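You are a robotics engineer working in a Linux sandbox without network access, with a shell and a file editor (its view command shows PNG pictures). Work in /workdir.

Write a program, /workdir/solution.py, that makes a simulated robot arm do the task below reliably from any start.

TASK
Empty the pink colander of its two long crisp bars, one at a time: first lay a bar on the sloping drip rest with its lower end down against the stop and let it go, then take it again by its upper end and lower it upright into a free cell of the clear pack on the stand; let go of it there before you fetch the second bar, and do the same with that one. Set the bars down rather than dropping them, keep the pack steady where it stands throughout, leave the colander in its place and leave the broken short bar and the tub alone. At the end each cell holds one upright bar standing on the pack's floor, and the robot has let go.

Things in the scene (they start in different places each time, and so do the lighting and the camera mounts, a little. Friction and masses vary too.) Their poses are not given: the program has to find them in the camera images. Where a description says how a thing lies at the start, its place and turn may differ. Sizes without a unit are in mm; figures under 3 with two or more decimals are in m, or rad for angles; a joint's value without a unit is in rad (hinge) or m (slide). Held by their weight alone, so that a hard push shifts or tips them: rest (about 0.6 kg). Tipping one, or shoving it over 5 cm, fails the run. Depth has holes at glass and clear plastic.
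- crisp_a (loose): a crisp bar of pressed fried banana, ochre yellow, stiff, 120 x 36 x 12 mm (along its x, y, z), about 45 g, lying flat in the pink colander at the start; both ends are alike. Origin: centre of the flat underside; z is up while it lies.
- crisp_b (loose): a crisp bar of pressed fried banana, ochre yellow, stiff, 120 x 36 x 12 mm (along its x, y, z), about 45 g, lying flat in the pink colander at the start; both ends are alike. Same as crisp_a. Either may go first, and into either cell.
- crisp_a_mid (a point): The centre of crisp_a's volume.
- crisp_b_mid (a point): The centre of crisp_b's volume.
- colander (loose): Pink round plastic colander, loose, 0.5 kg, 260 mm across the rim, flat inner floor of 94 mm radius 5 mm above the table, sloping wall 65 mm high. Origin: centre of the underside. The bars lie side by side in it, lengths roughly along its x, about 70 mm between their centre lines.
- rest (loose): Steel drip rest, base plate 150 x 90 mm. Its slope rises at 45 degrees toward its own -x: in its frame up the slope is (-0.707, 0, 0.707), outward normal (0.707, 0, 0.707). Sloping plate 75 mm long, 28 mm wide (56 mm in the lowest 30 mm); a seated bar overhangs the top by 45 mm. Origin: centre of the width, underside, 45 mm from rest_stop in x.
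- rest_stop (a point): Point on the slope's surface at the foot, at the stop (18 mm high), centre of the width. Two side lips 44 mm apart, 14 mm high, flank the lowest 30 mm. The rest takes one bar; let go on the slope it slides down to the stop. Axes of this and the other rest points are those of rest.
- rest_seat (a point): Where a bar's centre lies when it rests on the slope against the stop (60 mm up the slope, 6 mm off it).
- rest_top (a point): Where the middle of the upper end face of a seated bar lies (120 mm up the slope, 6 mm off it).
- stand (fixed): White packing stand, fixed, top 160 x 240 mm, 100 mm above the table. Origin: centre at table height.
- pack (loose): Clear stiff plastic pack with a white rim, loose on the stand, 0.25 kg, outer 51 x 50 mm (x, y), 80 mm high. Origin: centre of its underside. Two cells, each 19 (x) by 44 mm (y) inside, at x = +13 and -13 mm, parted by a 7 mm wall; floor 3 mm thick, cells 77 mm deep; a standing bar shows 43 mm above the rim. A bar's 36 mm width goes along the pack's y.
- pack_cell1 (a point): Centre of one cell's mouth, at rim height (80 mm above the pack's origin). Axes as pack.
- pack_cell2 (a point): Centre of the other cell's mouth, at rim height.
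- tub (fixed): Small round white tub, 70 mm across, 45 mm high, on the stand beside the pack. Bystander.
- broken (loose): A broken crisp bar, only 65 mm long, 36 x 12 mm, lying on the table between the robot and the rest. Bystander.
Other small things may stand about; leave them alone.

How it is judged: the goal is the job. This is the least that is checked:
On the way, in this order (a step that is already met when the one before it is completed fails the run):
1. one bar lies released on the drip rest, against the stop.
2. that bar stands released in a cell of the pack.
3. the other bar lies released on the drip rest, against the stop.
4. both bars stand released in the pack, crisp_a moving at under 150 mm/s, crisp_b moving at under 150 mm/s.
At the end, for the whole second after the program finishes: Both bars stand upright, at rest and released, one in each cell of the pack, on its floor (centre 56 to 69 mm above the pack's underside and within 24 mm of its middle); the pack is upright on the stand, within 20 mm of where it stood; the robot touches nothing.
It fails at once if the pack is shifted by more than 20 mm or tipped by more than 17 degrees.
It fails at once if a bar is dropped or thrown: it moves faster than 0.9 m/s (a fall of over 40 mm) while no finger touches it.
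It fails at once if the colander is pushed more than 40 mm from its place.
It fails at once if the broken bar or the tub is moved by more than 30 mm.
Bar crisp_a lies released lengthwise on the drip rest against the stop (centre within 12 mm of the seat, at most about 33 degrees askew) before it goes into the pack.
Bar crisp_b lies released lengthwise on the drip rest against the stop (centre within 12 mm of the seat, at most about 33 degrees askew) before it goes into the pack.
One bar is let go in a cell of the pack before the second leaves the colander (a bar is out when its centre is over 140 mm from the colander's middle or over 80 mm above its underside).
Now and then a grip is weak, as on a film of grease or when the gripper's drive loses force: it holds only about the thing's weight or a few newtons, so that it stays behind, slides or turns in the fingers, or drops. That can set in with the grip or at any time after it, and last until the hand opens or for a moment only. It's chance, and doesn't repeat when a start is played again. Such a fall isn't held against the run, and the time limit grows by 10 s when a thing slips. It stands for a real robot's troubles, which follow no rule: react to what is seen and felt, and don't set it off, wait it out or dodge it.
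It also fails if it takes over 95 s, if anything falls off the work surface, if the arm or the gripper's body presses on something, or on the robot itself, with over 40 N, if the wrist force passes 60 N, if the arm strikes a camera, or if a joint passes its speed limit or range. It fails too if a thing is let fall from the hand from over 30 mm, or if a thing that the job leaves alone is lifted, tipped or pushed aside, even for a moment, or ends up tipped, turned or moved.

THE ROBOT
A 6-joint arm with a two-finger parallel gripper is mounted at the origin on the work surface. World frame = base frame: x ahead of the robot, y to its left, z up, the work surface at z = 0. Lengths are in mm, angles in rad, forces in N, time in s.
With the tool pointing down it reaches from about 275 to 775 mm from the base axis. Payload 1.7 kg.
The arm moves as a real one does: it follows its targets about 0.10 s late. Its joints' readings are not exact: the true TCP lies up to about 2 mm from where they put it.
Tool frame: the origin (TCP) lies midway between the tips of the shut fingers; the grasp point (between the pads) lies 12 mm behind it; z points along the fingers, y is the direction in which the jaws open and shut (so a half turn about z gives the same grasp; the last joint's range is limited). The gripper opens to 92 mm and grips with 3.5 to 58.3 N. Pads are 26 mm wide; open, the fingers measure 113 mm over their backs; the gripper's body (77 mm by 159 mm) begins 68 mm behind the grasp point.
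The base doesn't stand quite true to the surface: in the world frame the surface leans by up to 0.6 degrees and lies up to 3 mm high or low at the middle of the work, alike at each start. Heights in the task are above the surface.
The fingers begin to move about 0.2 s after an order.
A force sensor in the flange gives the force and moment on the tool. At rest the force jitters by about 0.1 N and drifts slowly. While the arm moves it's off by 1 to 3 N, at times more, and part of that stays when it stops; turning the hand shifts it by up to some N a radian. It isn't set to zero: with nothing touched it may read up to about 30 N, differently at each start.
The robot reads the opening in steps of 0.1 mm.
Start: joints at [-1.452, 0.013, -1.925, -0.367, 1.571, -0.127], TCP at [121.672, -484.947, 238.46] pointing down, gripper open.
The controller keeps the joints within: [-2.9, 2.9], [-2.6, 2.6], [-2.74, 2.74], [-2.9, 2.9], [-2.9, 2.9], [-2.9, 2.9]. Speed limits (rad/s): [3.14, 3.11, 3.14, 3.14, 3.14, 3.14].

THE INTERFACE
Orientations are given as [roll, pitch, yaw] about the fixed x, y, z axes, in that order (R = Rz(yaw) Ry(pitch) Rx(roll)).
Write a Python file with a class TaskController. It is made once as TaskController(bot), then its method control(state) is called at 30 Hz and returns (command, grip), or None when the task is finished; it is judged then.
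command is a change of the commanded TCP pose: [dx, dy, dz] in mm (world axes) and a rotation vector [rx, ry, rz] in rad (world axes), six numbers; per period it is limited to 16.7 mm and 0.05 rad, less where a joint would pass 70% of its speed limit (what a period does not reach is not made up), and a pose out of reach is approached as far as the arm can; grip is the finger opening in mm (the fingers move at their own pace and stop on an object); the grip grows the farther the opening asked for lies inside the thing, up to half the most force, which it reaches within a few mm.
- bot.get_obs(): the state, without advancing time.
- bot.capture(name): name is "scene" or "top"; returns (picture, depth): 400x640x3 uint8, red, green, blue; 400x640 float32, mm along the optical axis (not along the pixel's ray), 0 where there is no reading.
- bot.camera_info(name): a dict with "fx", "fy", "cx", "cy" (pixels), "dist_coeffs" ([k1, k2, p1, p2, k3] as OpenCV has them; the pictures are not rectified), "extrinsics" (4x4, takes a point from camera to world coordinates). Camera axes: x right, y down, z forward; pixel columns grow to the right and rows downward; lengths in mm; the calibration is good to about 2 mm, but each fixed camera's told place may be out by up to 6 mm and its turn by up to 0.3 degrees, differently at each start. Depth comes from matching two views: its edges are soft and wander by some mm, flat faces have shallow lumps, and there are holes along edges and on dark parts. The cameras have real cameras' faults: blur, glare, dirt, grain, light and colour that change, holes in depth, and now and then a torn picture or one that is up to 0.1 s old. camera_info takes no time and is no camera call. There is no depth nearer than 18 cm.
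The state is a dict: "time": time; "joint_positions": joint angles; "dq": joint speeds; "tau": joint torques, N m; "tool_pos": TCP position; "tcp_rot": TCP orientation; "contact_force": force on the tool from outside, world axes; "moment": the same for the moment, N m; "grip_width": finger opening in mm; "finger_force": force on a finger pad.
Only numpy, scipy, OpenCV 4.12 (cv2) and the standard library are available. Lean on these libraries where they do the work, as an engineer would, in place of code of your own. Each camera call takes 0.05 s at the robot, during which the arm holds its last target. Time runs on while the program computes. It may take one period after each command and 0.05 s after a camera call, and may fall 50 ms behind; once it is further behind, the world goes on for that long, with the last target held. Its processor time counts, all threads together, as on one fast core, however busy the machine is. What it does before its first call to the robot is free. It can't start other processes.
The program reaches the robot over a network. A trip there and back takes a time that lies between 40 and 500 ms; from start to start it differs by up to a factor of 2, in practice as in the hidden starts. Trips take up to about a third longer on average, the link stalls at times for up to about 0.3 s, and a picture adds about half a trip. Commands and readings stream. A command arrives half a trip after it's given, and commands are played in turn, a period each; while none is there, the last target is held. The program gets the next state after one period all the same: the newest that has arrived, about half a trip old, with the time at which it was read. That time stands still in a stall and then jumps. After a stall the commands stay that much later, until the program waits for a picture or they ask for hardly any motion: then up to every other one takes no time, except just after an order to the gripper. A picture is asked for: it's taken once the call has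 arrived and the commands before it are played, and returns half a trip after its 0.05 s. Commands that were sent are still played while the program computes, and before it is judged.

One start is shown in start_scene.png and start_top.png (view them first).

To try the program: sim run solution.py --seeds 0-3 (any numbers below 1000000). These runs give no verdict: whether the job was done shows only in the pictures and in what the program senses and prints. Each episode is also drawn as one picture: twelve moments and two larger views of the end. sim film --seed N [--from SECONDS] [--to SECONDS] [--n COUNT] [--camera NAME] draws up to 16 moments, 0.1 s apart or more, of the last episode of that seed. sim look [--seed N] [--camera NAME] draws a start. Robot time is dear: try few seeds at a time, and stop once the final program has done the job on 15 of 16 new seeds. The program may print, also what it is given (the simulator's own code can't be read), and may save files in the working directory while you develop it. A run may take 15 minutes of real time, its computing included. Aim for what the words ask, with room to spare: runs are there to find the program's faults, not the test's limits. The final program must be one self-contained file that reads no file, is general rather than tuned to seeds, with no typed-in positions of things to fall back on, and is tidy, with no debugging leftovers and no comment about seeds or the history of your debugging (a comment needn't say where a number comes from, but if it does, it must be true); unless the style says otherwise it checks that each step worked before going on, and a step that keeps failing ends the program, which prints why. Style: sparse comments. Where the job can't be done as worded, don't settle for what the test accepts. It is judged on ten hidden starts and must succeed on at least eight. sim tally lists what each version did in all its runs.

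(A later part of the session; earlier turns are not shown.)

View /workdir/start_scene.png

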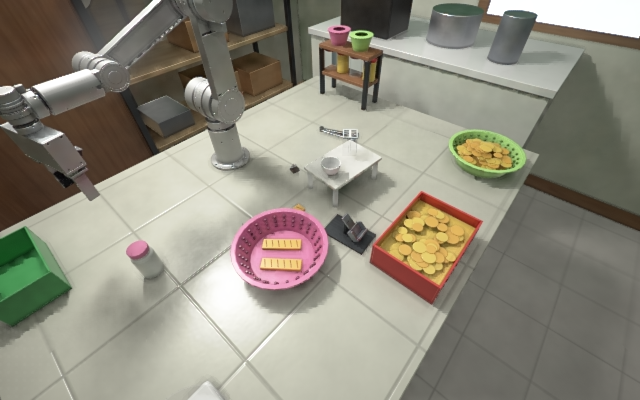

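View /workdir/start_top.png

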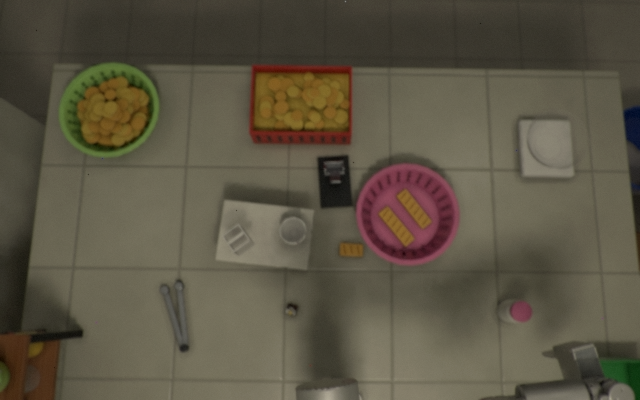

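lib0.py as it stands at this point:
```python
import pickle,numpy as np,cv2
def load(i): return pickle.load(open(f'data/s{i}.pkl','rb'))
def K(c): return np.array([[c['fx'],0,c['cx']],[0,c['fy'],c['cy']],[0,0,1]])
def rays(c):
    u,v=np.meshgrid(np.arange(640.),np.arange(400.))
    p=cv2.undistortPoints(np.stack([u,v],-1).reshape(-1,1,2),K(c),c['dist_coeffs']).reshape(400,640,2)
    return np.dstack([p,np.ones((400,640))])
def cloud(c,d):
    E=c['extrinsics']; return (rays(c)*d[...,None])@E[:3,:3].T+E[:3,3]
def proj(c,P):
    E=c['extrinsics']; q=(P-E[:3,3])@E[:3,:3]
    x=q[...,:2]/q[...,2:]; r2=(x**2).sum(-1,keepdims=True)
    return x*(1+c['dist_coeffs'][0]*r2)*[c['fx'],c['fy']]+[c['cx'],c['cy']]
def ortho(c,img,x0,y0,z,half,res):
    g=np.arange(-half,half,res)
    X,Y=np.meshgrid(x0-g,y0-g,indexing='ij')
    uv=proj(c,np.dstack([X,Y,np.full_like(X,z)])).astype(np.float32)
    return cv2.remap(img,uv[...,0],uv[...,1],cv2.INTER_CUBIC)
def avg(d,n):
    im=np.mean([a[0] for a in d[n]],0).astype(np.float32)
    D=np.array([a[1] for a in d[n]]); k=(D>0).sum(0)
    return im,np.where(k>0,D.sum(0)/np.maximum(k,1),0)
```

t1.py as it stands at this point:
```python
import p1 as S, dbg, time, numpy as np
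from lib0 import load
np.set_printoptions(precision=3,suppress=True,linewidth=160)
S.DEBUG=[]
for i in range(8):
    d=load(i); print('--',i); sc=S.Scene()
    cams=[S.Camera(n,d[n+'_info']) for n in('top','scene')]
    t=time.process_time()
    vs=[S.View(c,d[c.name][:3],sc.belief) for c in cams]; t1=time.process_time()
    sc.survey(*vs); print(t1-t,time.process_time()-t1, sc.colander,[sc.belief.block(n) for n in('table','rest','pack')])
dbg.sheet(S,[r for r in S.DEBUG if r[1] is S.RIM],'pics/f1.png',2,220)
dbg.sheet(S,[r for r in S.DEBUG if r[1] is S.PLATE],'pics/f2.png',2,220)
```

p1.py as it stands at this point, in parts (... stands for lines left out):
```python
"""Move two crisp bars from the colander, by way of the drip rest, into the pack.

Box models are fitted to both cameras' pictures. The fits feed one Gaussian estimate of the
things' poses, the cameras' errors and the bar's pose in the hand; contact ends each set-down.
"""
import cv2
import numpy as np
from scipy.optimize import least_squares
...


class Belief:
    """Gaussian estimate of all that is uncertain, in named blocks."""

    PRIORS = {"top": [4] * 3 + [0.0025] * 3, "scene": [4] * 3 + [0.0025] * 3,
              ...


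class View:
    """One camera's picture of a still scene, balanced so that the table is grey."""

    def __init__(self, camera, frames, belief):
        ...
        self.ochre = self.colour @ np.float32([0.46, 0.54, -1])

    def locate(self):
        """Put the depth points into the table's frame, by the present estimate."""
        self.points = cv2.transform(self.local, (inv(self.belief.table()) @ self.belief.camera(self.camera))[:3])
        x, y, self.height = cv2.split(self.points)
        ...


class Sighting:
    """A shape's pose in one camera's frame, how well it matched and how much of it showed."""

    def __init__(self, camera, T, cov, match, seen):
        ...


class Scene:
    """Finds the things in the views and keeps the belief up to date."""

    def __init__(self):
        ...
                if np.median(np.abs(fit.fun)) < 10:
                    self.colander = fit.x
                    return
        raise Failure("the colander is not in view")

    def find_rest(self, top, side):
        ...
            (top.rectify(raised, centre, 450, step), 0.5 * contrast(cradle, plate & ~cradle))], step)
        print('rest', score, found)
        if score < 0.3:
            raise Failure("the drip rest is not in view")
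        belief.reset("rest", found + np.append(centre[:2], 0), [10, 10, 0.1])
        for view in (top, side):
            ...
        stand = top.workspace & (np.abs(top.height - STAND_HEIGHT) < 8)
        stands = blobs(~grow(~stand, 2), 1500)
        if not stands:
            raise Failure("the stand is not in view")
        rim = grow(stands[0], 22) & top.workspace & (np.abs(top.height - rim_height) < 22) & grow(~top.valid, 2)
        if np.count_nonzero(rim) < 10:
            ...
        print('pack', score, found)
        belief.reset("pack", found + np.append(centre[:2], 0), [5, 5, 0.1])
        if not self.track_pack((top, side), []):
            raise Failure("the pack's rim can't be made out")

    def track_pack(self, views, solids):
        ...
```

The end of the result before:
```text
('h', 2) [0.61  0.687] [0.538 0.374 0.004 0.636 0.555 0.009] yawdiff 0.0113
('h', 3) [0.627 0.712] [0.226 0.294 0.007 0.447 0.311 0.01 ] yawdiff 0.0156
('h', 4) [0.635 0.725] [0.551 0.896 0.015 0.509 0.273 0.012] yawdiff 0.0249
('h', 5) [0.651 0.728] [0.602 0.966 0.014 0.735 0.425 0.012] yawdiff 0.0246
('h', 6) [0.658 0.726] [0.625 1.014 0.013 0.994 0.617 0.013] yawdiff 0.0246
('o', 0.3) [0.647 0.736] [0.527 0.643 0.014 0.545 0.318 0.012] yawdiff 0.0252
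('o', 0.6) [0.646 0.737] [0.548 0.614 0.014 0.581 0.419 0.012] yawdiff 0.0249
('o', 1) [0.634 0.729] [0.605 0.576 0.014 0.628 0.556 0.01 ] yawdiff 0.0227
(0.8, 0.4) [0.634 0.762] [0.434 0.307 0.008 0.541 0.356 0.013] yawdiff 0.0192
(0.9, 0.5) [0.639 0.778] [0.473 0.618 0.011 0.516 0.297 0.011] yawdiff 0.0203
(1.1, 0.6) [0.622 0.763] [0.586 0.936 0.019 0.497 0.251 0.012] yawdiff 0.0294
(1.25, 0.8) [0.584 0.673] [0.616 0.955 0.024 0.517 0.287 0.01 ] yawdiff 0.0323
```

```bash
cd /workdir; cat > solution.py <<'E'
"""Move two crisp bars from the colander, by way of the drip rest, into the pack.

Box models are fitted to both cameras' pictures. The fits feed one Gaussian estimate of the
things' poses, the cameras' errors and the bar's pose in the hand. Each set-down ends on contact.
After a setback the bar is looked for again and the job goes on from where it is found.
"""
import itertools

import cv2
import numpy as np
from scipy.optimize import least_squares
from scipy.spatial.transform import Rotation
from scipy.special import ndtr

cv2.setNumThreads(1)


class Failure(Exception):
    """The job can't go on."""


class Setback(Exception):
    """A step didn't work and may be tried again."""


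# ---------------------------------------------------------------- geometry

def pose(shift=(0, 0, 0), turn=(0, 0, 0)):
    T = np.eye(4)
    T[:3, :3] = cv2.Rodrigues(np.array(turn, float))[0]
    T[:3, 3] = shift
    return T


def from_axes(x, y, origin):
    T = pose(origin)
    T[:3, :3] = np.column_stack([x, y, np.cross(x, y)])
    return T


def inv(T):
    out = np.eye(4)
    out[:3, :3] = T[:3, :3].T
    out[:3, 3] = -T[:3, 3] @ T[:3, :3]
    return out


def apply(T, points):
    return np.asarray(points) @ T[:3, :3].T + T[:3, 3]


def twist(T):
    return np.concatenate([T[:3, 3], Rotation.from_matrix(T[:3, :3]).as_rotvec()])


def at_height(T, z):
    return pose((0, 0, z - T[2, 3])) @ T


def wrap(angle):
    return (angle + np.pi) % (2 * np.pi) - np.pi


def corners(lo, hi):
    return np.array(list(itertools.product(*zip(lo, hi))), float)


def grow(mask, radius):
    disc = cv2.getStructuringElement(cv2.MORPH_ELLIPSE, (2 * radius + 1, 2 * radius + 1))
    return cv2.dilate(mask.astype(np.uint8), disc) > 0


def shrink(mask, radius):
    return ~grow(~mask, radius)


def blobs(mask, least):
    count, labels, stats, _ = cv2.connectedComponentsWithStats(mask.astype(np.uint8))
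    area = stats[:, cv2.CC_STAT_AREA]
    return [labels == k for k in sorted(range(1, count), key=lambda k: -area[k]) if area[k] >= least]


class Shape:
    """A set of boxes; faces that look the same way share one shade."""

    FACES = [[0, 1, 3, 2], [4, 6, 7, 5], [0, 4, 5, 1], [2, 3, 7, 6], [0, 2, 6, 4], [1, 5, 7, 3]]
    NORMALS = np.array([[-1, 0, 0], [1, 0, 0], [0, -1, 0], [0, 1, 0], [0, 0, -1], [0, 0, 1]], float)

    def __init__(self, *boxes):
        self.quads = np.concatenate([corners(*box)[self.FACES] for box in boxes])
        self.shades = np.tile(np.arange(6), len(boxes))
        self.normals = self.NORMALS[self.shades]


# A bar's frame: origin at its centre, x toward its lower end, z into what it lies on.
BAR_HALF = np.array([60.0, 18.0, 6.0])
BAR_BOX = corners(-BAR_HALF, BAR_HALF)
BAR = Shape((-BAR_HALF, BAR_HALF))
OTHER_END = pose(turn=(0, 0, np.pi))
OTHER_FACE = pose(turn=(np.pi, 0, 0))
COLANDER_FLOOR, COLANDER_RADIUS = 5.0, 130.0

# The rest's frame lies under the centre of its base plate; SLOPE lies at the stop.
PLATE = Shape(((-75, -45, 0), (75, 45, 8)))
SLOPE = from_axes((np.sqrt(0.5), 0, -np.sqrt(0.5)), (0, -1, 0), (35, 0, 24.5))
SEAT = SLOPE @ pose((-60, 0, -6))
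CRADLE = [apply(SLOPE, corners((-75, -14, 0), (0, 14, 5))),
          apply(SLOPE, corners((-30, -28, -18), (5, 28, 5))),
          corners((-12, -14, 8), (40, 14, 30))]

# The pack's frame lies at the centre of its rim.
STAND_HEIGHT, RIM_HEIGHT, CELL_DEPTH, CELL_X = 100.0, 180.0, 77.0, 13.0
RIM = Shape(((-25.8, -25.3, -4), (-22.5, 25.3, 0)), ((22.5, -25.3, -4), (25.8, 25.3, 0)),
            ((-22.5, -25.3, -4), (22.5, -22, 0)), ((-22.5, 22, -4), (22.5, 25.3, 0)),
            ((-3.5, -22, -4), (3.5, 22, 0)))

HAND_BODY = ((-38.5, -79.5, -190), (38.5, 79.5, -80))
PAD_CENTRE = np.array([0, 0, -12.0])


def finger_boxes(opening):
    half = opening / 2
    return [((-13, -half - 10.5, -80), (13, -half, 0)), ((-13, half, -80), (13, half + 10.5, 0))]


def standing(cell):
    """Pose in the pack's frame of a bar that stands in cell +1 or -1."""
    return from_axes((0, 0, -1), (0, 1, 0), (cell * CELL_X, 0, BAR_HALF[0] - CELL_DEPTH))


# ---------------------------------------------------------------- vision

BLUR = {"top": 0.9, "scene": 0.55}
GATE = 25.0


class Camera:
    def __init__(self, name, info):
        self.name = name
        self.matrix = np.array([[info["fx"], 0, info["cx"]], [0, info["fy"], info["cy"]], [0, 0, 1]])
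        self.distortion = np.array(info["dist_coeffs"], float)
        self.told = np.array(info["extrinsics"], float)
        grid = np.dstack(np.meshgrid(np.arange(640.0), np.arange(400.0)))
        flat = cv2.undistortPoints(grid.reshape(-1, 1, 2), self.matrix, self.distortion)
        self.rays = np.dstack([flat.reshape(400, 640, 2), np.ones((400, 640))]).astype(np.float32)

    def project(self, points):
        zero = np.zeros(3)
        pixels = cv2.projectPoints(points.reshape(-1, 3), zero, zero, self.matrix, self.distortion)[0]
        return pixels.reshape(points.shape[:-1] + (2,))


class Belief:
    """Gaussian estimate of all that is uncertain, in named blocks."""

    PRIORS = {"top": [4] * 3 + [0.0025] * 3, "scene": [4] * 3 + [0.0025] * 3,
              "table": [2.2, 0.005, 0.005], "arm": [0.7] * 3,
              "rest": [1] * 3, "pack": [1] * 3, "bar": [1] * 6}
    MIDDLE = np.array([500.0, 0, 0])

    def __init__(self):
        ends = np.cumsum([len(sigma) for sigma in self.PRIORS.values()])
        self.at = {name: slice(end - len(sigma), end)
                   for (name, sigma), end in zip(self.PRIORS.items(), ends)}
        self.mean = np.zeros(ends[-1])
        self.cov = np.diag(np.concatenate(list(self.PRIORS.values())) ** 2)

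    def block(self, name, x=None):
        return (self.mean if x is None else x)[self.at[name]]

    def loosen(self, name, sigma):
        self.cov[self.at[name], self.at[name]] += np.diag(np.square(sigma))

    def reset(self, name, mean, sigma):
        self.mean[self.at[name]] = mean
        self.cov[self.at[name], :] = self.cov[:, self.at[name]] = 0
        self.loosen(name, sigma)

    def update(self, residual, gate=np.inf):
        """Fuse whitened residuals, unless their chi-square passes the gate."""
        root = np.linalg.cholesky(self.cov)
        fit = least_squares(lambda z: np.concatenate([z, residual(self.mean + root @ z)]),
                            np.zeros(len(self.mean)), ftol=1e-2, max_nfev=8, x_scale=100.0)
        self.chi_square = 2 * fit.cost
        if self.chi_square < gate:
            self.mean = self.mean + root @ fit.x
            self.cov = root @ np.linalg.inv(fit.jac.T @ fit.jac) @ root.T
        return self.chi_square < gate

    def offset(self, name, x=None):
        value = self.block(name, x)
        return pose(value[:3], value[3:])

    def camera(self, camera, x=None):
        return camera.told @ self.offset(camera.name, x)

    def arm(self, x=None):
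        return pose(self.block("arm", x))

    def table(self, x=None):
        height, roll, pitch = self.block("table", x)
        return pose(self.MIDDLE + (0, 0, height), (roll, pitch, 0)) @ pose(-self.MIDDLE)

    def rest(self, x=None):
        px, py, yaw = self.block("rest", x)
        return self.table(x) @ pose((px, py, 0), (0, 0, yaw))

    def pack(self, x=None):
        px, py, yaw = self.block("pack", x)
        return self.table(x) @ pose((px, py, RIM_HEIGHT), (0, 0, yaw))


class Sighting:
    """A shape's pose in one camera's frame, how well it matched and how much of it showed."""

    def __init__(self, camera, T, cov, match, seen):
        self.camera, self.T, self.match, self.seen = camera, T, match, seen
        ray = T[:3, 3] @ T[:3, :3] / np.linalg.norm(T[:3, 3])
        along = np.outer(ray, ray)
        cov[:3, :3] += 0.35 ** 2 * np.eye(3) + 4.0 ** 2 * along
        cov[3:, 3:] += 0.006 ** 2 * along + 0.02 ** 2 * (np.eye(3) - along)
        self.whiten = np.linalg.inv(np.linalg.cholesky(cov))

    def residual(self, belief, x, world):
        return self.whiten @ twist(inv(belief.camera(self.camera, x) @ self.T) @ world)


class Patch:
    """The pixels around a shape, set against a blurred, flat-shaded drawing of it.

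    Both are high-passed, so that shadows don't pull the edges.
    """

    def __init__(self, view, shape, T, image, hidden, scale, use_depth):
        self.camera, self.scale = view.camera, scale
        clearance = np.einsum("fk,fk->f", inv(T)[:3, 3] - shape.quads[:, 0], shape.normals)
        facing = clearance > 0.04 * T[2, 3]
        self.quads, shades = shape.quads[facing], shape.shades[facing]
        self.members = np.float32(np.unique(shades)[:, None] == shades)
        points = apply(T, self.quads).reshape(-1, 3)
        drawn = self.camera.project(points)
        margin = int(min(scale, 4) + 2)
        lo = np.clip(drawn.min(axis=0).astype(int) - margin, 0, (636, 396))
        hi = np.clip(drawn.max(axis=0).astype(int) + margin + 2, lo + 4, (640, 400))
        self.window = window = np.s_[lo[1]:hi[1], lo[0]:hi[0]]
        area = np.zeros((hi - lo)[::-1], np.uint8)
        cv2.fillConvexPoly(area, cv2.convexHull(np.int32(np.round(drawn - lo))), 1)
        in_front = view.valid[window] & (view.depth[window] < points[:, 2].min() - 45)
        self.used = grow(area, margin) & ~hidden[window] & ~grow(in_front, 2)
        self.seen = np.count_nonzero(self.used & (area > 0)) / max(np.count_nonzero(area), 1)
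        if not self.seen:
            return
        self.uv = np.float32(np.argwhere(self.used)[:, ::-1] + lo)
        self.weight = cv2.GaussianBlur(np.float32(self.used), (0, 0), scale)[self.used]
        self.target = self.high_pass(image[window][self.used])
        self.target /= self.target.std() + 1e-6
        cover = self.coverage(T)
        main = np.argmax(cover.sum(axis=1))
        core = np.zeros_like(self.used)
        core[self.used] = (cover[main] > 0.9) & use_depth
        self.surface = view.local[window][shrink(core, 2) & view.valid[window]]
        face = np.argmax(self.members[main])
        self.face_point, self.face_normal = self.quads[face, 0], shape.normals[facing][face]

    def high_pass(self, values):
        canvas = np.zeros(self.used.shape, np.float32)
        canvas[self.used] = values
        return values - cv2.GaussianBlur(canvas, (0, 0), self.scale)[self.used] / self.weight

    def coverage(self, T):
        points = np.float32(self.camera.project(apply(T, self.quads)))
        edges = np.roll(points, -1, axis=1) - points
        inward = edges[..., ::-1] * np.float32([1, -1]) / np.linalg.norm(edges, axis=2, keepdims=True)
        distance = inward @ self.uv.T - (inward * points).sum(axis=2, keepdims=True)
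        inside = ndtr(distance / BLUR[self.camera.name])
        return self.members @ np.maximum(inside[:, :2] + inside[:, 2:] - 1, 0).prod(axis=1)

    def mismatch(self, T):
        basis = np.column_stack([self.high_pass(layer) for layer in self.coverage(T)]).astype(float)
        levels = np.linalg.solve(basis.T @ basis + 0.05 * np.eye(basis.shape[1]), basis.T @ self.target)
        return basis @ levels - self.target

    def evidence(self, T):
        off_face = (apply(inv(T), self.surface) - self.face_point) @ self.face_normal
        return np.concatenate([np.arcsinh(2 * self.mismatch(T)) / 3,
                               np.arcsinh(off_face / 4) * 1.5 / np.sqrt(len(off_face) + 10)])


class View:
    """One camera's picture of a still scene, balanced so that the table is grey."""

    def __init__(self, camera, frames, belief):
        self.camera, self.belief = camera, belief
        colour = np.mean([frame[0] for frame in frames], axis=0, dtype=np.float32)
        depths = np.array([frame[1] for frame in frames])
        readings = np.count_nonzero(depths, axis=0)
        self.valid = 2 * readings > len(frames)
        self.depth = np.float32(self.valid * depths.sum(axis=0) / np.maximum(readings, 1))
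        self.local = camera.rays * self.depth[..., None]
        self.locate()
        self.colour = colour / np.median(colour[self.ground(14)][::7], axis=0)
        self.grey = self.colour @ np.float32([1 / 3] * 3)
        self.ochre = self.colour @ np.float32([0.46, 0.54, -1])  # nil for both grey and pink
        red, green, blue = cv2.split(cv2.GaussianBlur(self.colour, (0, 0), 0.8))
        self.yellow = (green - blue > 0.22 * red) & (green > 0.6 * red) & (green < 0.97 * red) & (red > 0.25)

    def locate(self):
        """Put the depth points into the table's frame, by the present estimate."""
        self.points = cv2.transform(self.local, (inv(self.belief.table()) @ self.belief.camera(self.camera))[:3])
        x, y, self.height = cv2.split(self.points)
        self.workspace = (x > 150) & (x * x + y * y < 800 ** 2) & self.valid

    def ground(self, tolerance):
        return self.workspace & (np.abs(self.height) < tolerance)

    def pixels(self, points):
        return self.camera.project(apply(inv(self.belief.camera(self.camera)), points))

    def outline(self, solids):
        mask = np.zeros(self.depth.shape, np.uint8)
        for solid in solids:
            cv2.fillConvexPoly(mask, cv2.convexHull(np.int32(16 * self.pixels(solid))), 1, shift=4)
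        return mask > 0

    def sample(self, image, points):
        return cv2.remap(np.float32(image), np.float32(self.pixels(points)), None, cv2.INTER_LINEAR)

    def rectify(self, image, centre, half, step):
        """Resample onto a level grid whose columns step along the table's x and rows along its y."""
        x, y = np.meshgrid(*[np.arange(-half, half + step / 2, step)] * 2)
        return self.sample(image, apply(self.belief.table(), np.dstack([x, y, 0 * x]) + centre))

    def fit(self, shape, guess, sigma, image, hidden, scales, use_depth=False):
        """Refine a shape's pose from coarse scale to fine; None if too little of it shows."""
        start = inv(self.belief.camera(self.camera)) @ guess
        step, sigma = np.zeros(6), np.asarray(sigma, float)

        def placed(step):
            return start @ pose(step[:3], step[3:])

        def residual(step):
            return np.concatenate([patch.evidence(placed(step)), step / sigma])

        def jacobian(step):
            base = residual(step)
            return np.column_stack([(residual(step + nudge) - base) / nudge.sum()
                                    for nudge in np.diag([0.1] * 3 + [0.002] * 3)])

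        for scale in scales:
            patch = Patch(self, shape, placed(step), image, hidden, scale, use_depth)
            if patch.seen < 0.12:
                return None
            result = least_squares(residual, step, jacobian, x_scale=[3] * 3 + [0.06] * 3, ftol=2e-3, max_nfev=10)
            step = result.x
        information = result.jac[:-6].T @ result.jac[:-6] + np.diag([1e-4] * 3 + [1] * 3)
        match = 1 - np.mean(patch.mismatch(placed(step)) ** 2)
        return Sighting(self.camera, placed(step), np.linalg.inv(information), match, patch.seen)


def match_turned(layers, step):
    """Best score and (x, y, yaw) about the grid's centre for a list of (image, template) pairs."""
    size = len(layers[0][1])
    best = (-np.inf, None)
    for yaw in np.arange(-180, 180, 5.0):
        turn = cv2.getRotationMatrix2D(((size - 1) / 2, (size - 1) / 2), -yaw, 1)
        score = sum(cv2.matchTemplate(image, cv2.warpAffine(template, turn, (size, size)), cv2.TM_CCORR)
                    for image, template in layers)
        _, peak, _, where = cv2.minMaxLoc(score)
        if peak > best[0]:
            best = (peak, np.append((np.array(where) - (len(score) - 1) / 2) * step, np.radians(yaw)))
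    return best


def contrast(inside, outside):
    return np.float32(inside / inside.sum() - outside / outside.sum())


class Scene:
    """Finds the things in the views and keeps the belief up to date."""

    LOOSE = [8, 8, 8, 0.15, 0.15, 0.15]
    FLAT = [8, 8, 0.4, 0.006, 0.006, 0.15]
    GRIPPED = [6, 0.3, 6, 0.01, 0.1, 0.008]

    def __init__(self):
        self.belief = Belief()
        self.colander = None
        self.clutter = {}  # per camera: yellow that isn't one of the two bars
        self.obstacles = None  # points in the table's frame
        self.waiting = []  # poses in the table's frame of bars whose turn hasn't come
        self.filled = []
        self.anchor = np.eye(4)  # about where the bar is, in the table's frame or, if held, the tool's

    def lying(self, x=None):
        return self.belief.table(x) @ self.anchor @ self.belief.offset("bar", x)

    def in_hand(self, x=None):
        return self.anchor @ self.belief.offset("bar", x)

    def held(self, tool, x=None):
        return self.belief.arm(x) @ tool @ self.in_hand(x)

    def expect(self, anchor, sigma):
        self.anchor = anchor
        self.belief.reset("bar", 0, sigma)

    def expect_lying(self, world, sigma):
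        self.expect(inv(self.belief.table()) @ world, sigma)

    def tool_for(self, bar):
        """The tool pose, as the arm reads it, that puts the held bar at a pose."""
        return inv(self.belief.arm()) @ bar @ inv(self.in_hand())

    def other_bars(self):
        poses = [self.belief.table() @ T for T in self.waiting]
        poses += [self.belief.pack() @ standing(cell) for cell in self.filled]
        return [apply(T, BAR_BOX) for T in poses]

    def fuse(self, sightings, world):
        return bool(sightings) and self.belief.update(
            lambda x: np.concatenate([s.residual(self.belief, x, world(x)) for s in sightings]), GATE)

    def survey(self, views):
        for view in views:
            self.level(view)
        for find in (self.find_colander, self.find_rest, self.find_bars, self.find_pack, self.find_obstacles):
            for view in views:
                view.locate()
            find(views)

    def level(self, view):
        belief = self.belief
        flat = shrink(view.ground(18), 4)
        points, local = view.points[flat][::11], view.local[flat][::11]
        design = np.column_stack([points[:, :2], np.ones(len(points))])
        keep = np.ones(len(points), bool)
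        for _ in range(5):
            error = points[:, 2] - design @ np.linalg.lstsq(design[keep], points[keep, 2], rcond=None)[0]
            keep = np.abs(error) < 2.5 * error[keep].std()
        local = local[keep]
        scale = 0.4 * np.sqrt(len(local))
        belief.update(lambda x: apply(inv(belief.table(x)) @ belief.camera(view.camera, x), local)[:, 2] / scale)

    def find_colander(self, views):
        top = views[0]
        red, green, blue = cv2.split(top.colour)
        for blob in blobs((red > 1.4 * green) & (blue > 1.08 * green) & top.workspace, 1500):
            rim = top.points[blob & (top.height > 45) & (top.height < 80)][:, :2].astype(float)
            if len(rim) > 200:
                fit = least_squares(lambda c: np.linalg.norm(rim - c, axis=1) - (COLANDER_RADIUS - 10),
                                    rim.mean(axis=0), loss="soft_l1", f_scale=5)
                if np.median(np.abs(fit.fun)) < 10:
                    self.colander = fit.x
                    return
        raise Setback("the colander is not in view")

    def find_rest(self, views):
        belief, top, step = self.belief, views[0], 5.0
        dark = np.clip(1 - np.maximum(top.grey, top.colour[..., 0]), 0, 1)
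        raised = (top.height > 18) & (top.height < 85) & (dark > 0.2) & top.workspace
        centre = belief.MIDDLE + (0, 0, 8)
        x, y = np.meshgrid(*[np.arange(-100, 101, step)] * 2)
        plate, border = (abs(x) < 75) & (abs(y) < 45), (abs(x) < 90) & (abs(y) < 60)
        cradle = (x > 0) & (x < 50) & (abs(y) < 22)
        score, found = match_turned([
            (top.rectify(dark * ((top.height < 18) | ~top.valid), centre, 450, step),
             contrast(plate & ~grow(cradle, 2), border & ~plate)),
            (top.rectify(raised, centre, 450, step), 0.5 * contrast(cradle, plate & ~cradle))], step)
        belief.reset("rest", found + belief.MIDDLE, [10, 10, 0.1])
        if score < 0.3 or not self.track_rest(views, [], (8, 2)):
            raise Setback("the drip rest is not in view")

    def track_rest(self, views, solids, scales=(3, 2)):
        belief, found = self.belief, False
        for view in views:
            hidden = view.outline(solids + [apply(belief.rest(), part) for part in CRADLE])
            hidden |= view.valid & (view.height > 25) | view.yellow
            sighting = view.fit(PLATE, belief.rest(), [8, 8, 1, 0.01, 0.01, 0.1], view.grey, grow(hidden, 2), scales)
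            if sighting and sighting.match > 0.5:
                found |= self.fuse([sighting], belief.rest)
        return found

    def find_bars(self, views):
        top = views[0]
        self.waiting = []
        for view in views:
            inside = view.valid & (np.linalg.norm(view.points[..., :2] - self.colander, axis=2) < COLANDER_RADIUS)
            self.clutter[view.camera.name] = grow(shrink(view.yellow & ~grow(inside & view.yellow, 3), 1), 3)
        guesses = []
        for blob in blobs(top.yellow & ~self.clutter["top"], 250)[:2]:
            points = top.points[blob & top.valid]
            centre, size, angle = cv2.minAreaRect(points[:, :2].copy())
            yaw = np.radians(angle if size[0] > size[1] else angle + 90)
            guesses.append(pose((*centre, COLANDER_FLOOR + BAR_HALF[2]), (0, 0, yaw)) @ OTHER_FACE)
        for guess in guesses:
            self.expect(guess, self.FLAT)
            if self.track_bar(views, self.lying, self.FLAT, []):
                self.waiting.append(self.anchor @ self.belief.offset("bar"))
        if len(self.waiting) != 2:
            raise Setback("two bars can't be made out in the colander")

    def find_pack(self, views):
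        top, step = views[0], 1.5
        stands = blobs(shrink(top.workspace & (np.abs(top.height - STAND_HEIGHT) < 8), 2), 1500)
        if not stands:
            raise Setback("the stand is not in view")
        rim = grow(stands[0], 22) & top.workspace & (np.abs(top.height - RIM_HEIGHT) < 22) & grow(~top.valid, 2)
        if np.count_nonzero(rim) < 8:
            raise Setback("no pack is seen on the stand")
        centre = np.append(np.median(top.points[rim][:, :2], axis=0), RIM_HEIGHT)
        x, y = np.meshgrid(*[np.arange(-42, 43, step)] * 2)
        cells = (abs(abs(x) - CELL_X) < 9.5) & (abs(y) < 22)
        walls = (abs(x) < 25.6) & (abs(y) < 25.6) & ~cells
        evidence = 0
        for view in views:
            ridges = view.rectify(view.grey - cv2.GaussianBlur(view.grey, (0, 0), 2.5), centre, 69, step)
            solid = view.rectify(view.valid & (np.abs(view.height - RIM_HEIGHT) < 25), centre, 69, step)
            evidence += np.tanh(ridges / (2 * ridges.std())) + solid
        _, found = match_turned([(evidence, contrast(walls, (abs(x) < 31) & (abs(y) < 31) & ~walls))], step)
        self.belief.reset("pack", found + centre * (1, 1, 0), [5, 5, 0.1])
        if not self.track_pack(views, []):
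            raise Setback("the pack's rim can't be made out")

    def track_pack(self, views, solids):
        found = False
        for view in views:
            hidden = grow(view.outline(solids + self.other_bars()), 2)
            sighting = view.fit(RIM, self.belief.pack(), [4, 4, 1, 0.01, 0.01, 0.1], view.grey, hidden, (2.5, 1.5))
            if sighting and sighting.match > 0.35 and sighting.seen > 0.3:
                found |= self.fuse([sighting], self.belief.pack)
        return found

    def find_obstacles(self, views):
        clouds = []
        for view in views:
            bars = grow(view.outline(self.other_bars()), 3)
            clouds.append(view.points[view.workspace & (view.height > 14) & (view.height < 260) & ~bars])
        self.obstacles = np.concatenate(clouds)

    def hand_outline(self, view, tool, opening, near):
        """Where the fingers, and the hand's body if it is in front of a point, show in a view."""
        tool = self.belief.arm() @ tool
        parts = [apply(tool, corners(*box)) for box in finger_boxes(opening)]
        body = apply(tool, corners(*HAND_BODY))
        eye = self.belief.camera(view.camera)[:3, 3]
        if np.linalg.norm(body.mean(axis=0) - eye) < np.linalg.norm(near - eye):
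            parts.append(body)
        return view.outline(parts)

    def not_the_bar(self, view, solids=()):
        return self.clutter[view.camera.name] | grow(view.outline(self.other_bars() + list(solids)), 2)

    def track_bar(self, views, world, sigma, solids, hand=None):
        """Fit the bar near where it is believed to be; True if the pictures bear that out."""
        sightings = []
        for view in views:
            hidden = self.not_the_bar(view, solids)
            if hand:
                hidden |= grow(self.hand_outline(view, *hand, world()[:3, 3]), 1)
            search = np.maximum(sigma, [6, 6, 6, 0.02, 0.02, 0.02])
            sighting = view.fit(BAR, world(), search, view.ochre, hidden, (10, 3), use_depth=True)
            if sighting and sighting.match > 0.55:
                drawn = view.outline([apply(self.belief.camera(view.camera) @ sighting.T, BAR_BOX)]) & ~hidden
                if np.count_nonzero(drawn & view.yellow) > 0.4 * np.count_nonzero(drawn):
                    sightings.append(sighting)
        return self.fuse(sightings, world)

    def track_held(self, views, tool):
        """Measure the bar's pose in the hand, searching for it if it has slid or turned."""
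        def track():
            return self.track_bar(views, lambda x=None: self.held(tool, x), self.GRIPPED, [], hand)

        hand = (tool, 2 * BAR_HALF[1])
        self.belief.loosen("arm", [0.4] * 3)
        self.belief.loosen("bar", [0.3, 0, 0.3, 0, 0.005, 0])
        if track():
            return True
        grid = np.array(list(itertools.product(np.linspace(-56, 56, 12), (-12, 0, 12), (-4, 4))))
        pitch = np.arctan2(-self.in_hand()[2, 0], self.in_hand()[0, 0])
        options = [pose(PAD_CENTRE, (0, pitch + turn, 0)) @ pose((along, 0, across))
                   for turn in np.arange(-1.5, 1.6, 0.1) for along in np.arange(-64, 65, 8) for across in (-8, 0, 8)]
        points = np.array([apply(self.belief.arm() @ tool @ option, grid) for option in options])
        score = 0
        for view in views:
            hidden = self.not_the_bar(view) | self.hand_outline(view, *hand, tool[:3, 3])
            hidden |= view.valid & ~view.yellow & (view.height > tool[2, 3] + 70)
            score += view.sample(np.where(hidden, 0, np.where(view.yellow, 1, -1)), points).mean(axis=1)
        self.expect(options[np.argmax(score)], self.GRIPPED)
        return score.max() > 0.15 and track()

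    def find_stray(self, views):
        """Look for the bar anywhere on the work surface."""
        for view in views:
            fresh = view.yellow & view.workspace & ~self.not_the_bar(view)
            pieces = blobs(shrink(fresh, 1), 25)
            if not pieces:
                continue
            seed = np.median(view.points[pieces[0]], axis=0)
            points = np.concatenate([view.points[piece] for piece in pieces]).astype(float)
            points = points[np.linalg.norm(points - seed, axis=1) < 100]
            along, across, _ = np.linalg.svd(points - points.mean(axis=0), full_matrices=False)[2]
            level = np.cross((0, 0, 1), along)
            spread = (points - points.mean(axis=0)) @ along
            centre = points.mean(axis=0) + along * np.percentile(spread, (2, 98)).mean()
            for width in (level / np.linalg.norm(level), across, np.cross(along, across)):
                guess = from_axes(along, width, centre)
                guess = guess if guess[2, 2] < 0 else guess @ OTHER_FACE
                self.expect(guess @ pose((0, 0, BAR_HALF[2])), [20, 20, 20, 0.3, 0.3, 0.3])
                if self.track_bar(views, self.lying, self.LOOSE, []):
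                    return True
        return False

    def is_seated(self):
        seat, bar = self.belief.rest() @ SEAT, self.lying()
        off = apply(inv(seat), bar[:3, 3])
        square = np.abs(np.diag(seat[:3, :3].T @ bar[:3, :3]))
        return bool(np.all(np.abs(off) < (6, 7, 4)) and square.min() > np.cos(0.2))

    def cell_of_bar(self):
        """The cell on whose floor the bar stands, or None."""
        bar = inv(self.belief.pack()) @ self.lying()
        for cell in (1, -1):
            off = np.abs(bar[:3, 3] - standing(cell)[:3, 3])
            if cell not in self.filled and np.all(off < (9, 9, 7)) and abs(bar[2, 0]) > np.cos(0.25):
                return cell
        return None

    def crowding(self, tool, opening):
        """How many obstacle points lie in the way of the hand as it comes in to a pose."""
        others = [apply(T, np.array(list(itertools.product(np.arange(-60, 61, 3), (-18, -9, 0, 9, 18), (-6, 0)))))
                  for T in self.waiting]
        points = np.concatenate([self.obstacles, *others])
        local = inv(tool) @ self.belief.table()
        points = apply(local, points[np.linalg.norm(points - inv(local)[:3, 3], axis=1) < 220])
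        count = 0
        for (lo, hi), margin in zip([HAND_BODY, *finger_boxes(opening)], (6, 2, 2)):
            count += np.count_nonzero(np.all((points > np.subtract(lo, margin)) & (points < np.add(hi, margin)), axis=1))
        return count


# ---------------------------------------------------------------- motion

PERIOD = 1 / 30
SPEED, TURN_RATE, ACCELERATION = 420.0, 1.2, 1400.0


def to_track(T):
    """Position, yaw, roll and pitch, with the yaw within the last joint's range."""
    yaw, roll, pitch = Rotation.from_matrix((T @ OTHER_FACE)[:3, :3]).as_euler("ZXY")
    bearing = np.arctan2(T[1, 3], T[0, 3])
    return np.array([*T[:3, 3], bearing + wrap(yaw - bearing), roll, pitch])


def from_track(track):
    return pose(track[:3], Rotation.from_euler("ZXY", track[3:]).as_rotvec()) @ OTHER_FACE


def wrist_turn(T):
    return abs(to_track(T)[3] - np.arctan2(T[1, 3], T[0, 3]))


class Arm:
    """Motions, as generators that give one command a period."""

    def __init__(self, state):
        self.sense(state)
        self.target = self.tool
        self.grip = state["grip_width"]
        self.holding = False

    def sense(self, state):
        self.state = state
        self.tool = pose(state["tool_pos"], Rotation.from_euler("xyz", state["tcp_rot"]).as_rotvec())
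        self.force = np.array(state["contact_force"])

    def step(self, goal):
        turn = Rotation.from_matrix(goal[:3, :3] @ self.target[:3, :3].T).as_rotvec()
        command = np.concatenate([goal[:3, 3] - self.target[:3, 3], turn])
        self.target = goal
        yield command, self.grip
        if self.holding and self.state["grip_width"] < 2 * BAR_HALF[1] - 4:
            self.holding = False
            raise Setback("the bar is gone from the fingers")

    def wait(self, seconds, until=lambda: False):
        deadline = self.state["time"] + seconds
        while not until():
            if self.state["time"] > deadline:
                return False
            yield from self.step(self.target)
        return True

    def is_still(self):
        return np.abs(self.state["dq"]).max() < 0.015

    def has_arrived(self):
        error = twist(inv(self.target) @ self.tool)
        return np.linalg.norm(error[:3]) < 1.5 and np.linalg.norm(error[3:]) < 0.01 and self.is_still()

    def glide(self, goals, speed=SPEED):
        """Run through the goals; each leg speeds up while the one before it slows down."""
        tracks = np.array([to_track(T) for T in [self.target, *goals]])
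        legs = np.diff(tracks, axis=0)
        turns = np.linalg.norm(legs[:, 3:], axis=1)
        lengths = np.linalg.norm(legs[:, :3], axis=1)
        wrist = np.abs(legs[:, 3] - np.diff(np.arctan2(tracks[:, 1], tracks[:, 0])))
        ramp = min(0.4, np.sqrt(max(lengths.max(), 250 * turns.max(), 1) / ACCELERATION) + 0.05)
        spans = np.maximum.reduce([lengths / speed, turns / TURN_RATE, wrist / 1.7, np.full(len(legs), ramp)])
        starts = np.cumsum(spans) - spans

        def travelled(t):
            u = np.clip(t / ramp, 0, 1)
            return ramp * (u ** 3 - u ** 4 / 2) + np.maximum(t - ramp, 0)

        for t in np.arange(PERIOD, spans.sum() + ramp + PERIOD, PERIOD):
            share = (travelled(t - starts) - travelled(t - starts - spans)) / spans
            yield from self.step(from_track(tracks[0] + share @ legs))

    def move(self, *goals, speed=SPEED):
        for _ in range(3):
            yield from self.glide(goals, speed)
            if (yield from self.wait(1.0, self.has_arrived)):
                return
            if not (yield from self.wait(1.0, self.is_still)):
                break
            self.target, goals = self.tool, goals[-1:]
        raise Failure("the arm can't reach its goal")

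    def feel(self, direction, distance, speed=14.0, lead=2.5, threshold=2.5):
        """Creep until contact and ease off; the target never leads the arm by much.

        Returns the tool's pose at contact, or None if nothing was met.
        """
        start, origin, sent = self.target, self.tool[:3, 3], 0.0
        base = self.force
        while True:
            reached = (self.tool[:3, 3] - origin) @ direction
            push = (base - self.force) @ direction
            if push > threshold:
                contact = self.tool
                yield from self.step(pose(direction * (reached - 0.4)) @ start)
                return contact
            if reached > distance - 0.4:
                return None
            if push < 0.5:
                base = base + 0.2 * (self.force - base)
            sent = max(sent, min(sent + speed * PERIOD, reached + lead, distance))
            yield from self.step(pose(direction * sent) @ start)

    def close(self):
        width = 2 * BAR_HALF[1]
        self.grip = width - 10
        yield from self.wait(2.0, lambda: self.state["grip_width"] < width + 2)
        yield from self.wait(0.25)
        if abs(self.state["grip_width"] - width) > 3:
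            raise Setback("the fingers didn't close on the bar's width")
        self.holding = True

    def open(self, width):
        self.holding, self.grip = False, width
        if not (yield from self.wait(2.5, lambda: abs(self.state["grip_width"] - width) < 3)):
            raise Failure("the fingers don't open")


# ---------------------------------------------------------------- the job

OPENING = 58.0
FLAT_GRASP = pose((-10, 0, 4))  # the tool in the bar's frame
END_GRASP = pose((-30, 0, 0), (0, np.pi / 2, 0))
CRUISE = 260.0
HOVER = 52.0  # of a bar's lower end over the rim: clear of a bar that stands in the pack
DOWN = np.array([0, 0, -1.0])
MAX_SETBACKS = 5


class TaskController:
    def __init__(self, bot):
        self.bot = bot
        self.cameras = [Camera(name, bot.camera_info(name)) for name in ("top", "scene")]
        self.scene = Scene()
        self.arm = None
        self.views = None
        self.job = self.run()

    def control(self, state):
        if self.arm is None:
            self.arm = Arm(state)
        self.arm.sense(state)
        try:
            return next(self.job, None)
        except Failure as why:
            print(f"Stopped at {state['time']:.1f} s: {why}")
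            return None

    def look(self, count=1):
        frames = [[self.bot.capture(camera.name) for _ in range(count)] for camera in self.cameras]
        self.arm.sense(self.bot.get_obs())
        self.arm.target = self.arm.tool
        self.views = [View(camera, shots, self.scene.belief) for camera, shots in zip(self.cameras, frames)]
        return self.views

    def confirm(self, check):
        """Look, and look once more if the check fails: a picture may be torn or stale."""
        return check(self.look()) or check(self.look())

    def run(self):
        self.survey()
        for _ in range(2):
            yield from self.pack_one_bar()
        print(f"Both bars stand in the pack at {self.arm.state['time']:.1f} s.")

    def survey(self):
        for _ in range(3):
            self.scene = Scene()
            try:
                return self.scene.survey(self.look(3))
            except Setback as why:
                reason = why
        raise Failure(reason)

    def pack_one_bar(self):
        scene = self.scene
        scene.expect(scene.waiting.pop(0), [1, 1, 0.4, 0.006, 0.006, 0.02])
        step, setbacks = self.pick, 0
        while step:
            try:
                step = yield from step()
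            except Setback as why:
                setbacks += 1
                print(f"Setback at {self.arm.state['time']:.1f} s: {why}")
                if setbacks > MAX_SETBACKS:
                    raise Failure(f"too many setbacks, the last being that {why}")
                step = self.lay if self.arm.holding else self.search
        scene.filled.append(scene.cell_of_bar())

    def route(self, goal, height):
        """Waypoints over to a goal at a safe height, keeping clear of the arm's base."""
        here = self.arm.target
        start, end = (to_track(at_height(T, max(T[2, 3], height))) for T in (here, goal))
        tracks = [start] if here[2, 3] < height - 5 else []
        middle = (start + end) / 2
        if np.linalg.norm(middle[:2]) < 380 and np.linalg.norm(end[:2] - start[:2]) > 200:
            middle[:2] *= 380 / np.linalg.norm(middle[:2])
            tracks.append(middle)
        if goal[2, 3] < height - 5:
            tracks.append(end)
        return [from_track(track) for track in tracks] + [goal]

    def clear_height(self, goal, below):
        """The TCP height at which what hangs under it clears everything on the way to a goal."""
        start, end = self.arm.target[:2, 3], goal[:2, 3]
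        points = self.scene.obstacles
        along = np.clip((points[:, :2] - start) @ (end - start) / max((end - start) @ (end - start), 1), 0, 1)
        distance = np.linalg.norm(points[:, :2] - start - along[:, None] * (end - start), axis=1)
        tops = np.concatenate([points[distance < 85, 2] + below, points[distance < 140, 2] - 35, np.zeros(10)])
        return min(np.sort(tops)[-10] + 30, CRUISE + below)

    def choose_grasp(self):
        """The least crowded grasp across the bar's width, and the bar's frame that goes with it."""
        scene = self.scene
        bar, rest_yaw = scene.lying(), scene.belief.block("rest")[2]
        bar = bar if bar[2, 2] < 0 else bar @ OTHER_FACE
        if abs(bar[2, 1]) > 0.6:
            raise Failure("the bar lies on its edge, where it can't be taken across its width")
        best = (np.inf, None)
        for end, along, lean, opening in itertools.product(
                (np.eye(4), OTHER_END), (0, -12, -24), (0, 0.35, 0.7, np.pi / 2), (OPENING, 48.0)):
            lift = 13 * np.sin(lean) if lean < 1 else 4
            grasp = FLAT_GRASP @ pose((along, 0, -lift), (0, lean, 0))
            tool = bar @ end @ grasp
            if wrist_turn(tool) > 2.6 or tool[2, 2] > -0.6:
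                continue
            cost = (abs(wrap(to_track(tool)[3] - rest_yaw)) - 0.2 * along + 12 * lean + 0.3 * (OPENING - opening)
                    + 10 * (1 + tool[2, 2]))
            if cost < best[0]:
                crowding = scene.crowding(tool, opening)
                if cost + crowding < best[0] and crowding < 25:
                    best = (cost + crowding, (bar @ end, grasp, opening))
        if best[1] is None:
            raise Failure("there is no room for the hand around the bar")
        return best[1]

    def pick(self):
        arm, scene, belief = self.arm, self.scene, self.scene.belief
        bar, grasp, arm.grip = self.choose_grasp()
        tool = inv(belief.arm()) @ bar @ grasp
        inward = tool[:3, 2]
        above = tool @ pose((0, 0, -80))
        yield from arm.move(*self.route(above, max(CRUISE, above[2, 3])), tool @ pose((0, 0, -16)))
        yield from arm.move(tool @ pose((0, 0, -7)), speed=60)
        on_table = inv(belief.table()) @ bar
        flat = on_table[2, 2] < -0.995
        contact = yield from arm.feel(inward, 16 if flat else 7)
        if contact is not None:
            short = (tool[:3, 3] - contact[:3, 3]) @ inward
            if short > 5:
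                raise Setback("the fingers met something above the bar")
            if flat and grasp[2, 2] > 0.999:
                floor = self.scene.lying
                belief.update(lambda x: (abs(apply(inv(floor(x)), (belief.arm(x) @ contact)[:3, 3])[2:]) - 6) / 0.5, GATE)
            yield from arm.move(contact @ pose((0, 0, -1.5)))
        yield from arm.close()
        in_hand = inv(grasp)
        scene.expect(in_hand, [5, 0.3, 1.5, 0.01, 0.02, 0.008])
        raised = arm.target @ pose((0, 0, -30))
        yield from arm.move(raised, at_height(raised, max(raised[2, 3], 115)), speed=250)
        self.measure_held()
        return self.lay

    def measure_held(self):
        if not self.confirm(lambda views: self.scene.track_held(views, self.arm.tool)):
            raise Setback("the bar can't be made out in the hand")

    def lay(self):
        arm, scene, belief = self.arm, self.scene, self.scene.belief

        def over_seat(up_slope, off_slope):
            return scene.tool_for(belief.rest() @ SEAT @ pose((-up_slope, 0, -off_slope)))

        hover = over_seat(22, 32)
        yield from arm.move(*self.route(hover, self.clear_height(hover, 55)))
        self.measure_held()
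        yield from arm.move(over_seat(6, 18), over_seat(4, 3), speed=100)
        normal = (belief.rest() @ SEAT)[:3, 2]
        contact = yield from arm.feel(normal, 5, speed=10, lead=1.5, threshold=2.0)
        yield from arm.open(OPENING)
        scene.expect_lying(belief.rest() @ SEAT, Scene.LOOSE)
        seat = belief.rest() @ SEAT
        clear = arm.target @ pose((0, 0, -35))
        ready = inv(belief.arm()) @ seat @ END_GRASP @ pose((0, 0, -62))
        between = from_track((to_track(clear) + to_track(ready)) / 2 + (0, 0, 30, 0, 0, 0))
        yield from arm.move(clear, between, ready)
        return self.take

    def take(self):
        arm, scene, belief = self.arm, self.scene, self.scene.belief

        def seated(views):
            scene.expect_lying(belief.rest() @ SEAT, Scene.LOOSE)
            cradle = [apply(belief.rest(), CRADLE[1])]
            return scene.track_bar(views, scene.lying, Scene.LOOSE, cradle, (arm.tool, arm.grip)) and scene.is_seated()

        if not self.confirm(seated):
            raise Setback("the bar doesn't lie against the stop")
        if scene.filled:
            belief.loosen("pack", [1.5, 1.5, 0.03])
            scene.track_pack(self.views, [])
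        tool = inv(belief.arm()) @ scene.lying() @ END_GRASP
        yield from arm.move(tool @ pose((0, 0, -45)), tool, speed=120)
        yield from arm.close()
        scene.expect(inv(END_GRASP), [1.5, 0.3, 1.5, 0.01, 0.025, 0.008])
        out = belief.rest() @ SEAT
        yield from arm.move(pose(out[:3, :3] @ (-12, 0, -6)) @ arm.target,
                            pose(out[:3, :3] @ (-45, 0, -40)) @ arm.target, speed=200)
        self.measure_held()
        return self.insert

    def insert(self):
        arm, scene, belief = self.arm, self.scene, self.scene.belief
        eye = apply(inv(belief.pack()), belief.camera(self.cameras[1])[:3, 3])
        cell = -scene.filled[0] if scene.filled else (1 if eye[0] > 0 else -1)

        def over_rim(height, face):
            return scene.tool_for(belief.pack() @ pose((0, 0, CELL_DEPTH + height)) @ standing(cell) @ face)

        def awkwardness(face):
            tool = over_rim(HOVER, face)
            return abs(to_track(tool)[3] - to_track(arm.target)[3]) + 10 * (wrist_turn(tool) > 2.6)

        face = min((np.eye(4), OTHER_FACE), key=awkwardness)
        hover = over_rim(HOVER, face)
        upright = to_track(at_height(arm.target, hover[2, 3]))
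        upright[4:] = to_track(hover)[4:]
        yield from arm.move(from_track(upright), hover)
        self.measure_held()
        yield from arm.move(over_rim(HOVER - 6, face), over_rim(4, face), speed=120)
        if (yield from arm.feel(DOWN, 11)) is not None:
            yield from arm.move(over_rim(HOVER, face), speed=120)
            raise Setback("the bar met the rim")
        yield from arm.move(over_rim(4 - CELL_DEPTH, face), speed=90)
        yield from arm.feel(DOWN, 9)
        yield from arm.open(OPENING)
        yield from arm.move(pose((0, 0, 75)) @ arm.target, speed=250)

        def packed(views):
            scene.expect_lying(belief.pack() @ standing(cell), Scene.LOOSE)
            return scene.track_bar(views, scene.lying, Scene.LOOSE, [], (arm.tool, arm.grip)) and scene.cell_of_bar()

        if not self.confirm(packed):
            raise Setback("the bar doesn't stand in its cell")
        return None

    def search(self):
        yield from self.arm.wait(0.1)
        raise Failure("search")
E
cat > hook.py <<'E'


# ---- development recorder
import pickle as _pk, time as _tm, copy as _cp
np.set_printoptions(precision=3, suppress=True, linewidth=170)
_LOG = {'states': [], 'looks': [], 'fits': [], 'events': []}
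_now = [0.0]
def _say(*a):
    _LOG['events'].append('%.2f ' % _now[0] + ' '.join(str(x) for x in a))
_fit = View.fit
def fit(self, shape, guess, sigma, image, hidden, scales, use_depth=False):
    s = _fit(self, shape, guess, sigma, image, hidden, scales, use_depth)
    n = {id(BAR): 'bar', id(RIM): 'rim', id(PLATE): 'plate'}[id(shape)]
    st = inv(self.belief.camera(self.camera)) @ guess
    _say('  fit', n, self.camera.name, None if s is None else 'match %.2f seen %.2f d %s' % (s.match, s.seen, twist(inv(st) @ s.T)))
    _LOG['fits'].append((len(_LOG['looks']) - 1, self.camera.name, n, st if s is None else s.T, np.packbits(hidden), scales[-1], s is not None))
    return s
View.fit = fit
_up = Belief.update
def update(self, residual, gate=np.inf):
    r = _up(self, residual, gate)
    if gate < np.inf: _say('  chi %.1f' % self.chi_square, 'bar', self.block('bar'), 'arm', self.block('arm'), 'pack', self.block('pack'))
    return r
Belief.update = update
_feel = Arm.feel
def feel(self, d, dist, **k):
    p = self.tool[:3, 3]; t = _now[0]
    r = yield from _feel(self, d, dist, **k)
    _say('feel from t=%.2f' % t, dist, None if r is None else '%.2f' % ((r[:3, 3] - p) @ d))
    return r
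Arm.feel = feel
_glide = Arm.glide
def glide(self, goals, speed=SPEED):
    _say('glide', [to_track(g).round(2).tolist() for g in goals][-1], len(goals))
    yield from _glide(self, goals, speed)
Arm.glide = glide
class _Bot:
    def __init__(s, b): s.b = b; s.frames = []
    def camera_info(s, n): _LOG[n] = s.b.camera_info(n); return _LOG[n]
    def get_obs(s):
        o = s.b.get_obs(); _now[0] = o['time']; return o
    def capture(s, n):
        f = s.b.capture(n); s.frames.append((n, f)); return f
_TC = TaskController
class TaskController(_TC):
    def __init__(s, bot):
        _TC.__init__(s, _Bot(bot))
    def look(s, count=1):
        s.bot.frames = []
        v = _TC.look(s, count)
        sc = {k: x for k, x in s.scene.__dict__.items() if k not in ('belief', 'waiting', 'filled')}
        sc.update(waiting=list(s.scene.waiting), filled=list(s.scene.filled))
        _LOG['looks'].append(dict(t=_now[0], frames=s.bot.frames, tool=s.arm.tool, grip=s.arm.grip, mean=s.scene.belief.mean.copy(), cov=s.scene.belief.cov.copy(), scene=sc))
        _say('look', len(_LOG['looks']) - 1)
        return v
    def control(s, st):
        _now[0] = st['time']
        try:
            r = _TC.control(s, st)
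        except Exception:
            import traceback; print(traceback.format_exc()); r = None
        _LOG['states'].append((st, None if r is None else r[0], s.arm.grip, s.arm.target))
        if r is None:
            name = 'data/run_%d_%d.pkl' % (_tm.time() % 1e6, abs(_LOG['top']['extrinsics'][0, 3]) * 1000)
            _pk.dump(_LOG, open(name, 'wb')); print('LOG', name)
        return r
for _n in ('pick', 'lay', 'take', 'insert', 'search', 'put_back'):
    if hasattr(_TC, _n):
        def _w(f, n):
            def g(s, *a):
                _say('==', n)
                return (yield from f(s, *a))
            return g
        setattr(TaskController, _n, _w(getattr(_TC, _n), _n))
E
cat > go.sh <<'E'
#!/bin/bash
# usage: go.sh seeds ; runs solution.py with the recorder appended
cd /workdir; cat solution.py hook.py > dev.py
sim run dev.py --seeds $1 | tee last.txt
awk '/^seed /{s=$2; sub(":","",s)} /LOG /{system("mv "$2" data/r"s".pkl")}' last.txt
E
chmod +x go.sh
cat > t1.py <<'E'
import time, numpy as np
exec(open('solution.py').read()+open('hook.py').read())
from lib0 import load
for i in range(8):
    d=load(i); print('--',i); sc=Scene(); _LOG['events'].clear()
    cams=[Camera(n,d[n+'_info']) for n in('top','scene')]
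    t=time.process_time()
    vs=[View(c,d[c.name][:3],sc.belief) for c in cams]; t1=time.process_time()
    sc.survey(vs); print(t1-t,time.process_time()-t1, len(sc.obstacles))
    print('\n'.join(e[:110] for e in _LOG['events'][4:]))
E
OMP_NUM_THREADS=1 python3 t1.py
```

```text
-- 0
Traceback (most recent call last):
  File "/workdir/t1.py", line 9, in <module>
    sc.survey(vs); print(t1-t,time.process_time()-t1, len(sc.obstacles))
    ~~~~~~~~~^^^^
  File "<string>", line 429, in survey
  File "<string>", line 500, in find_bars
Setback: two bars can't be made out in the colander
```

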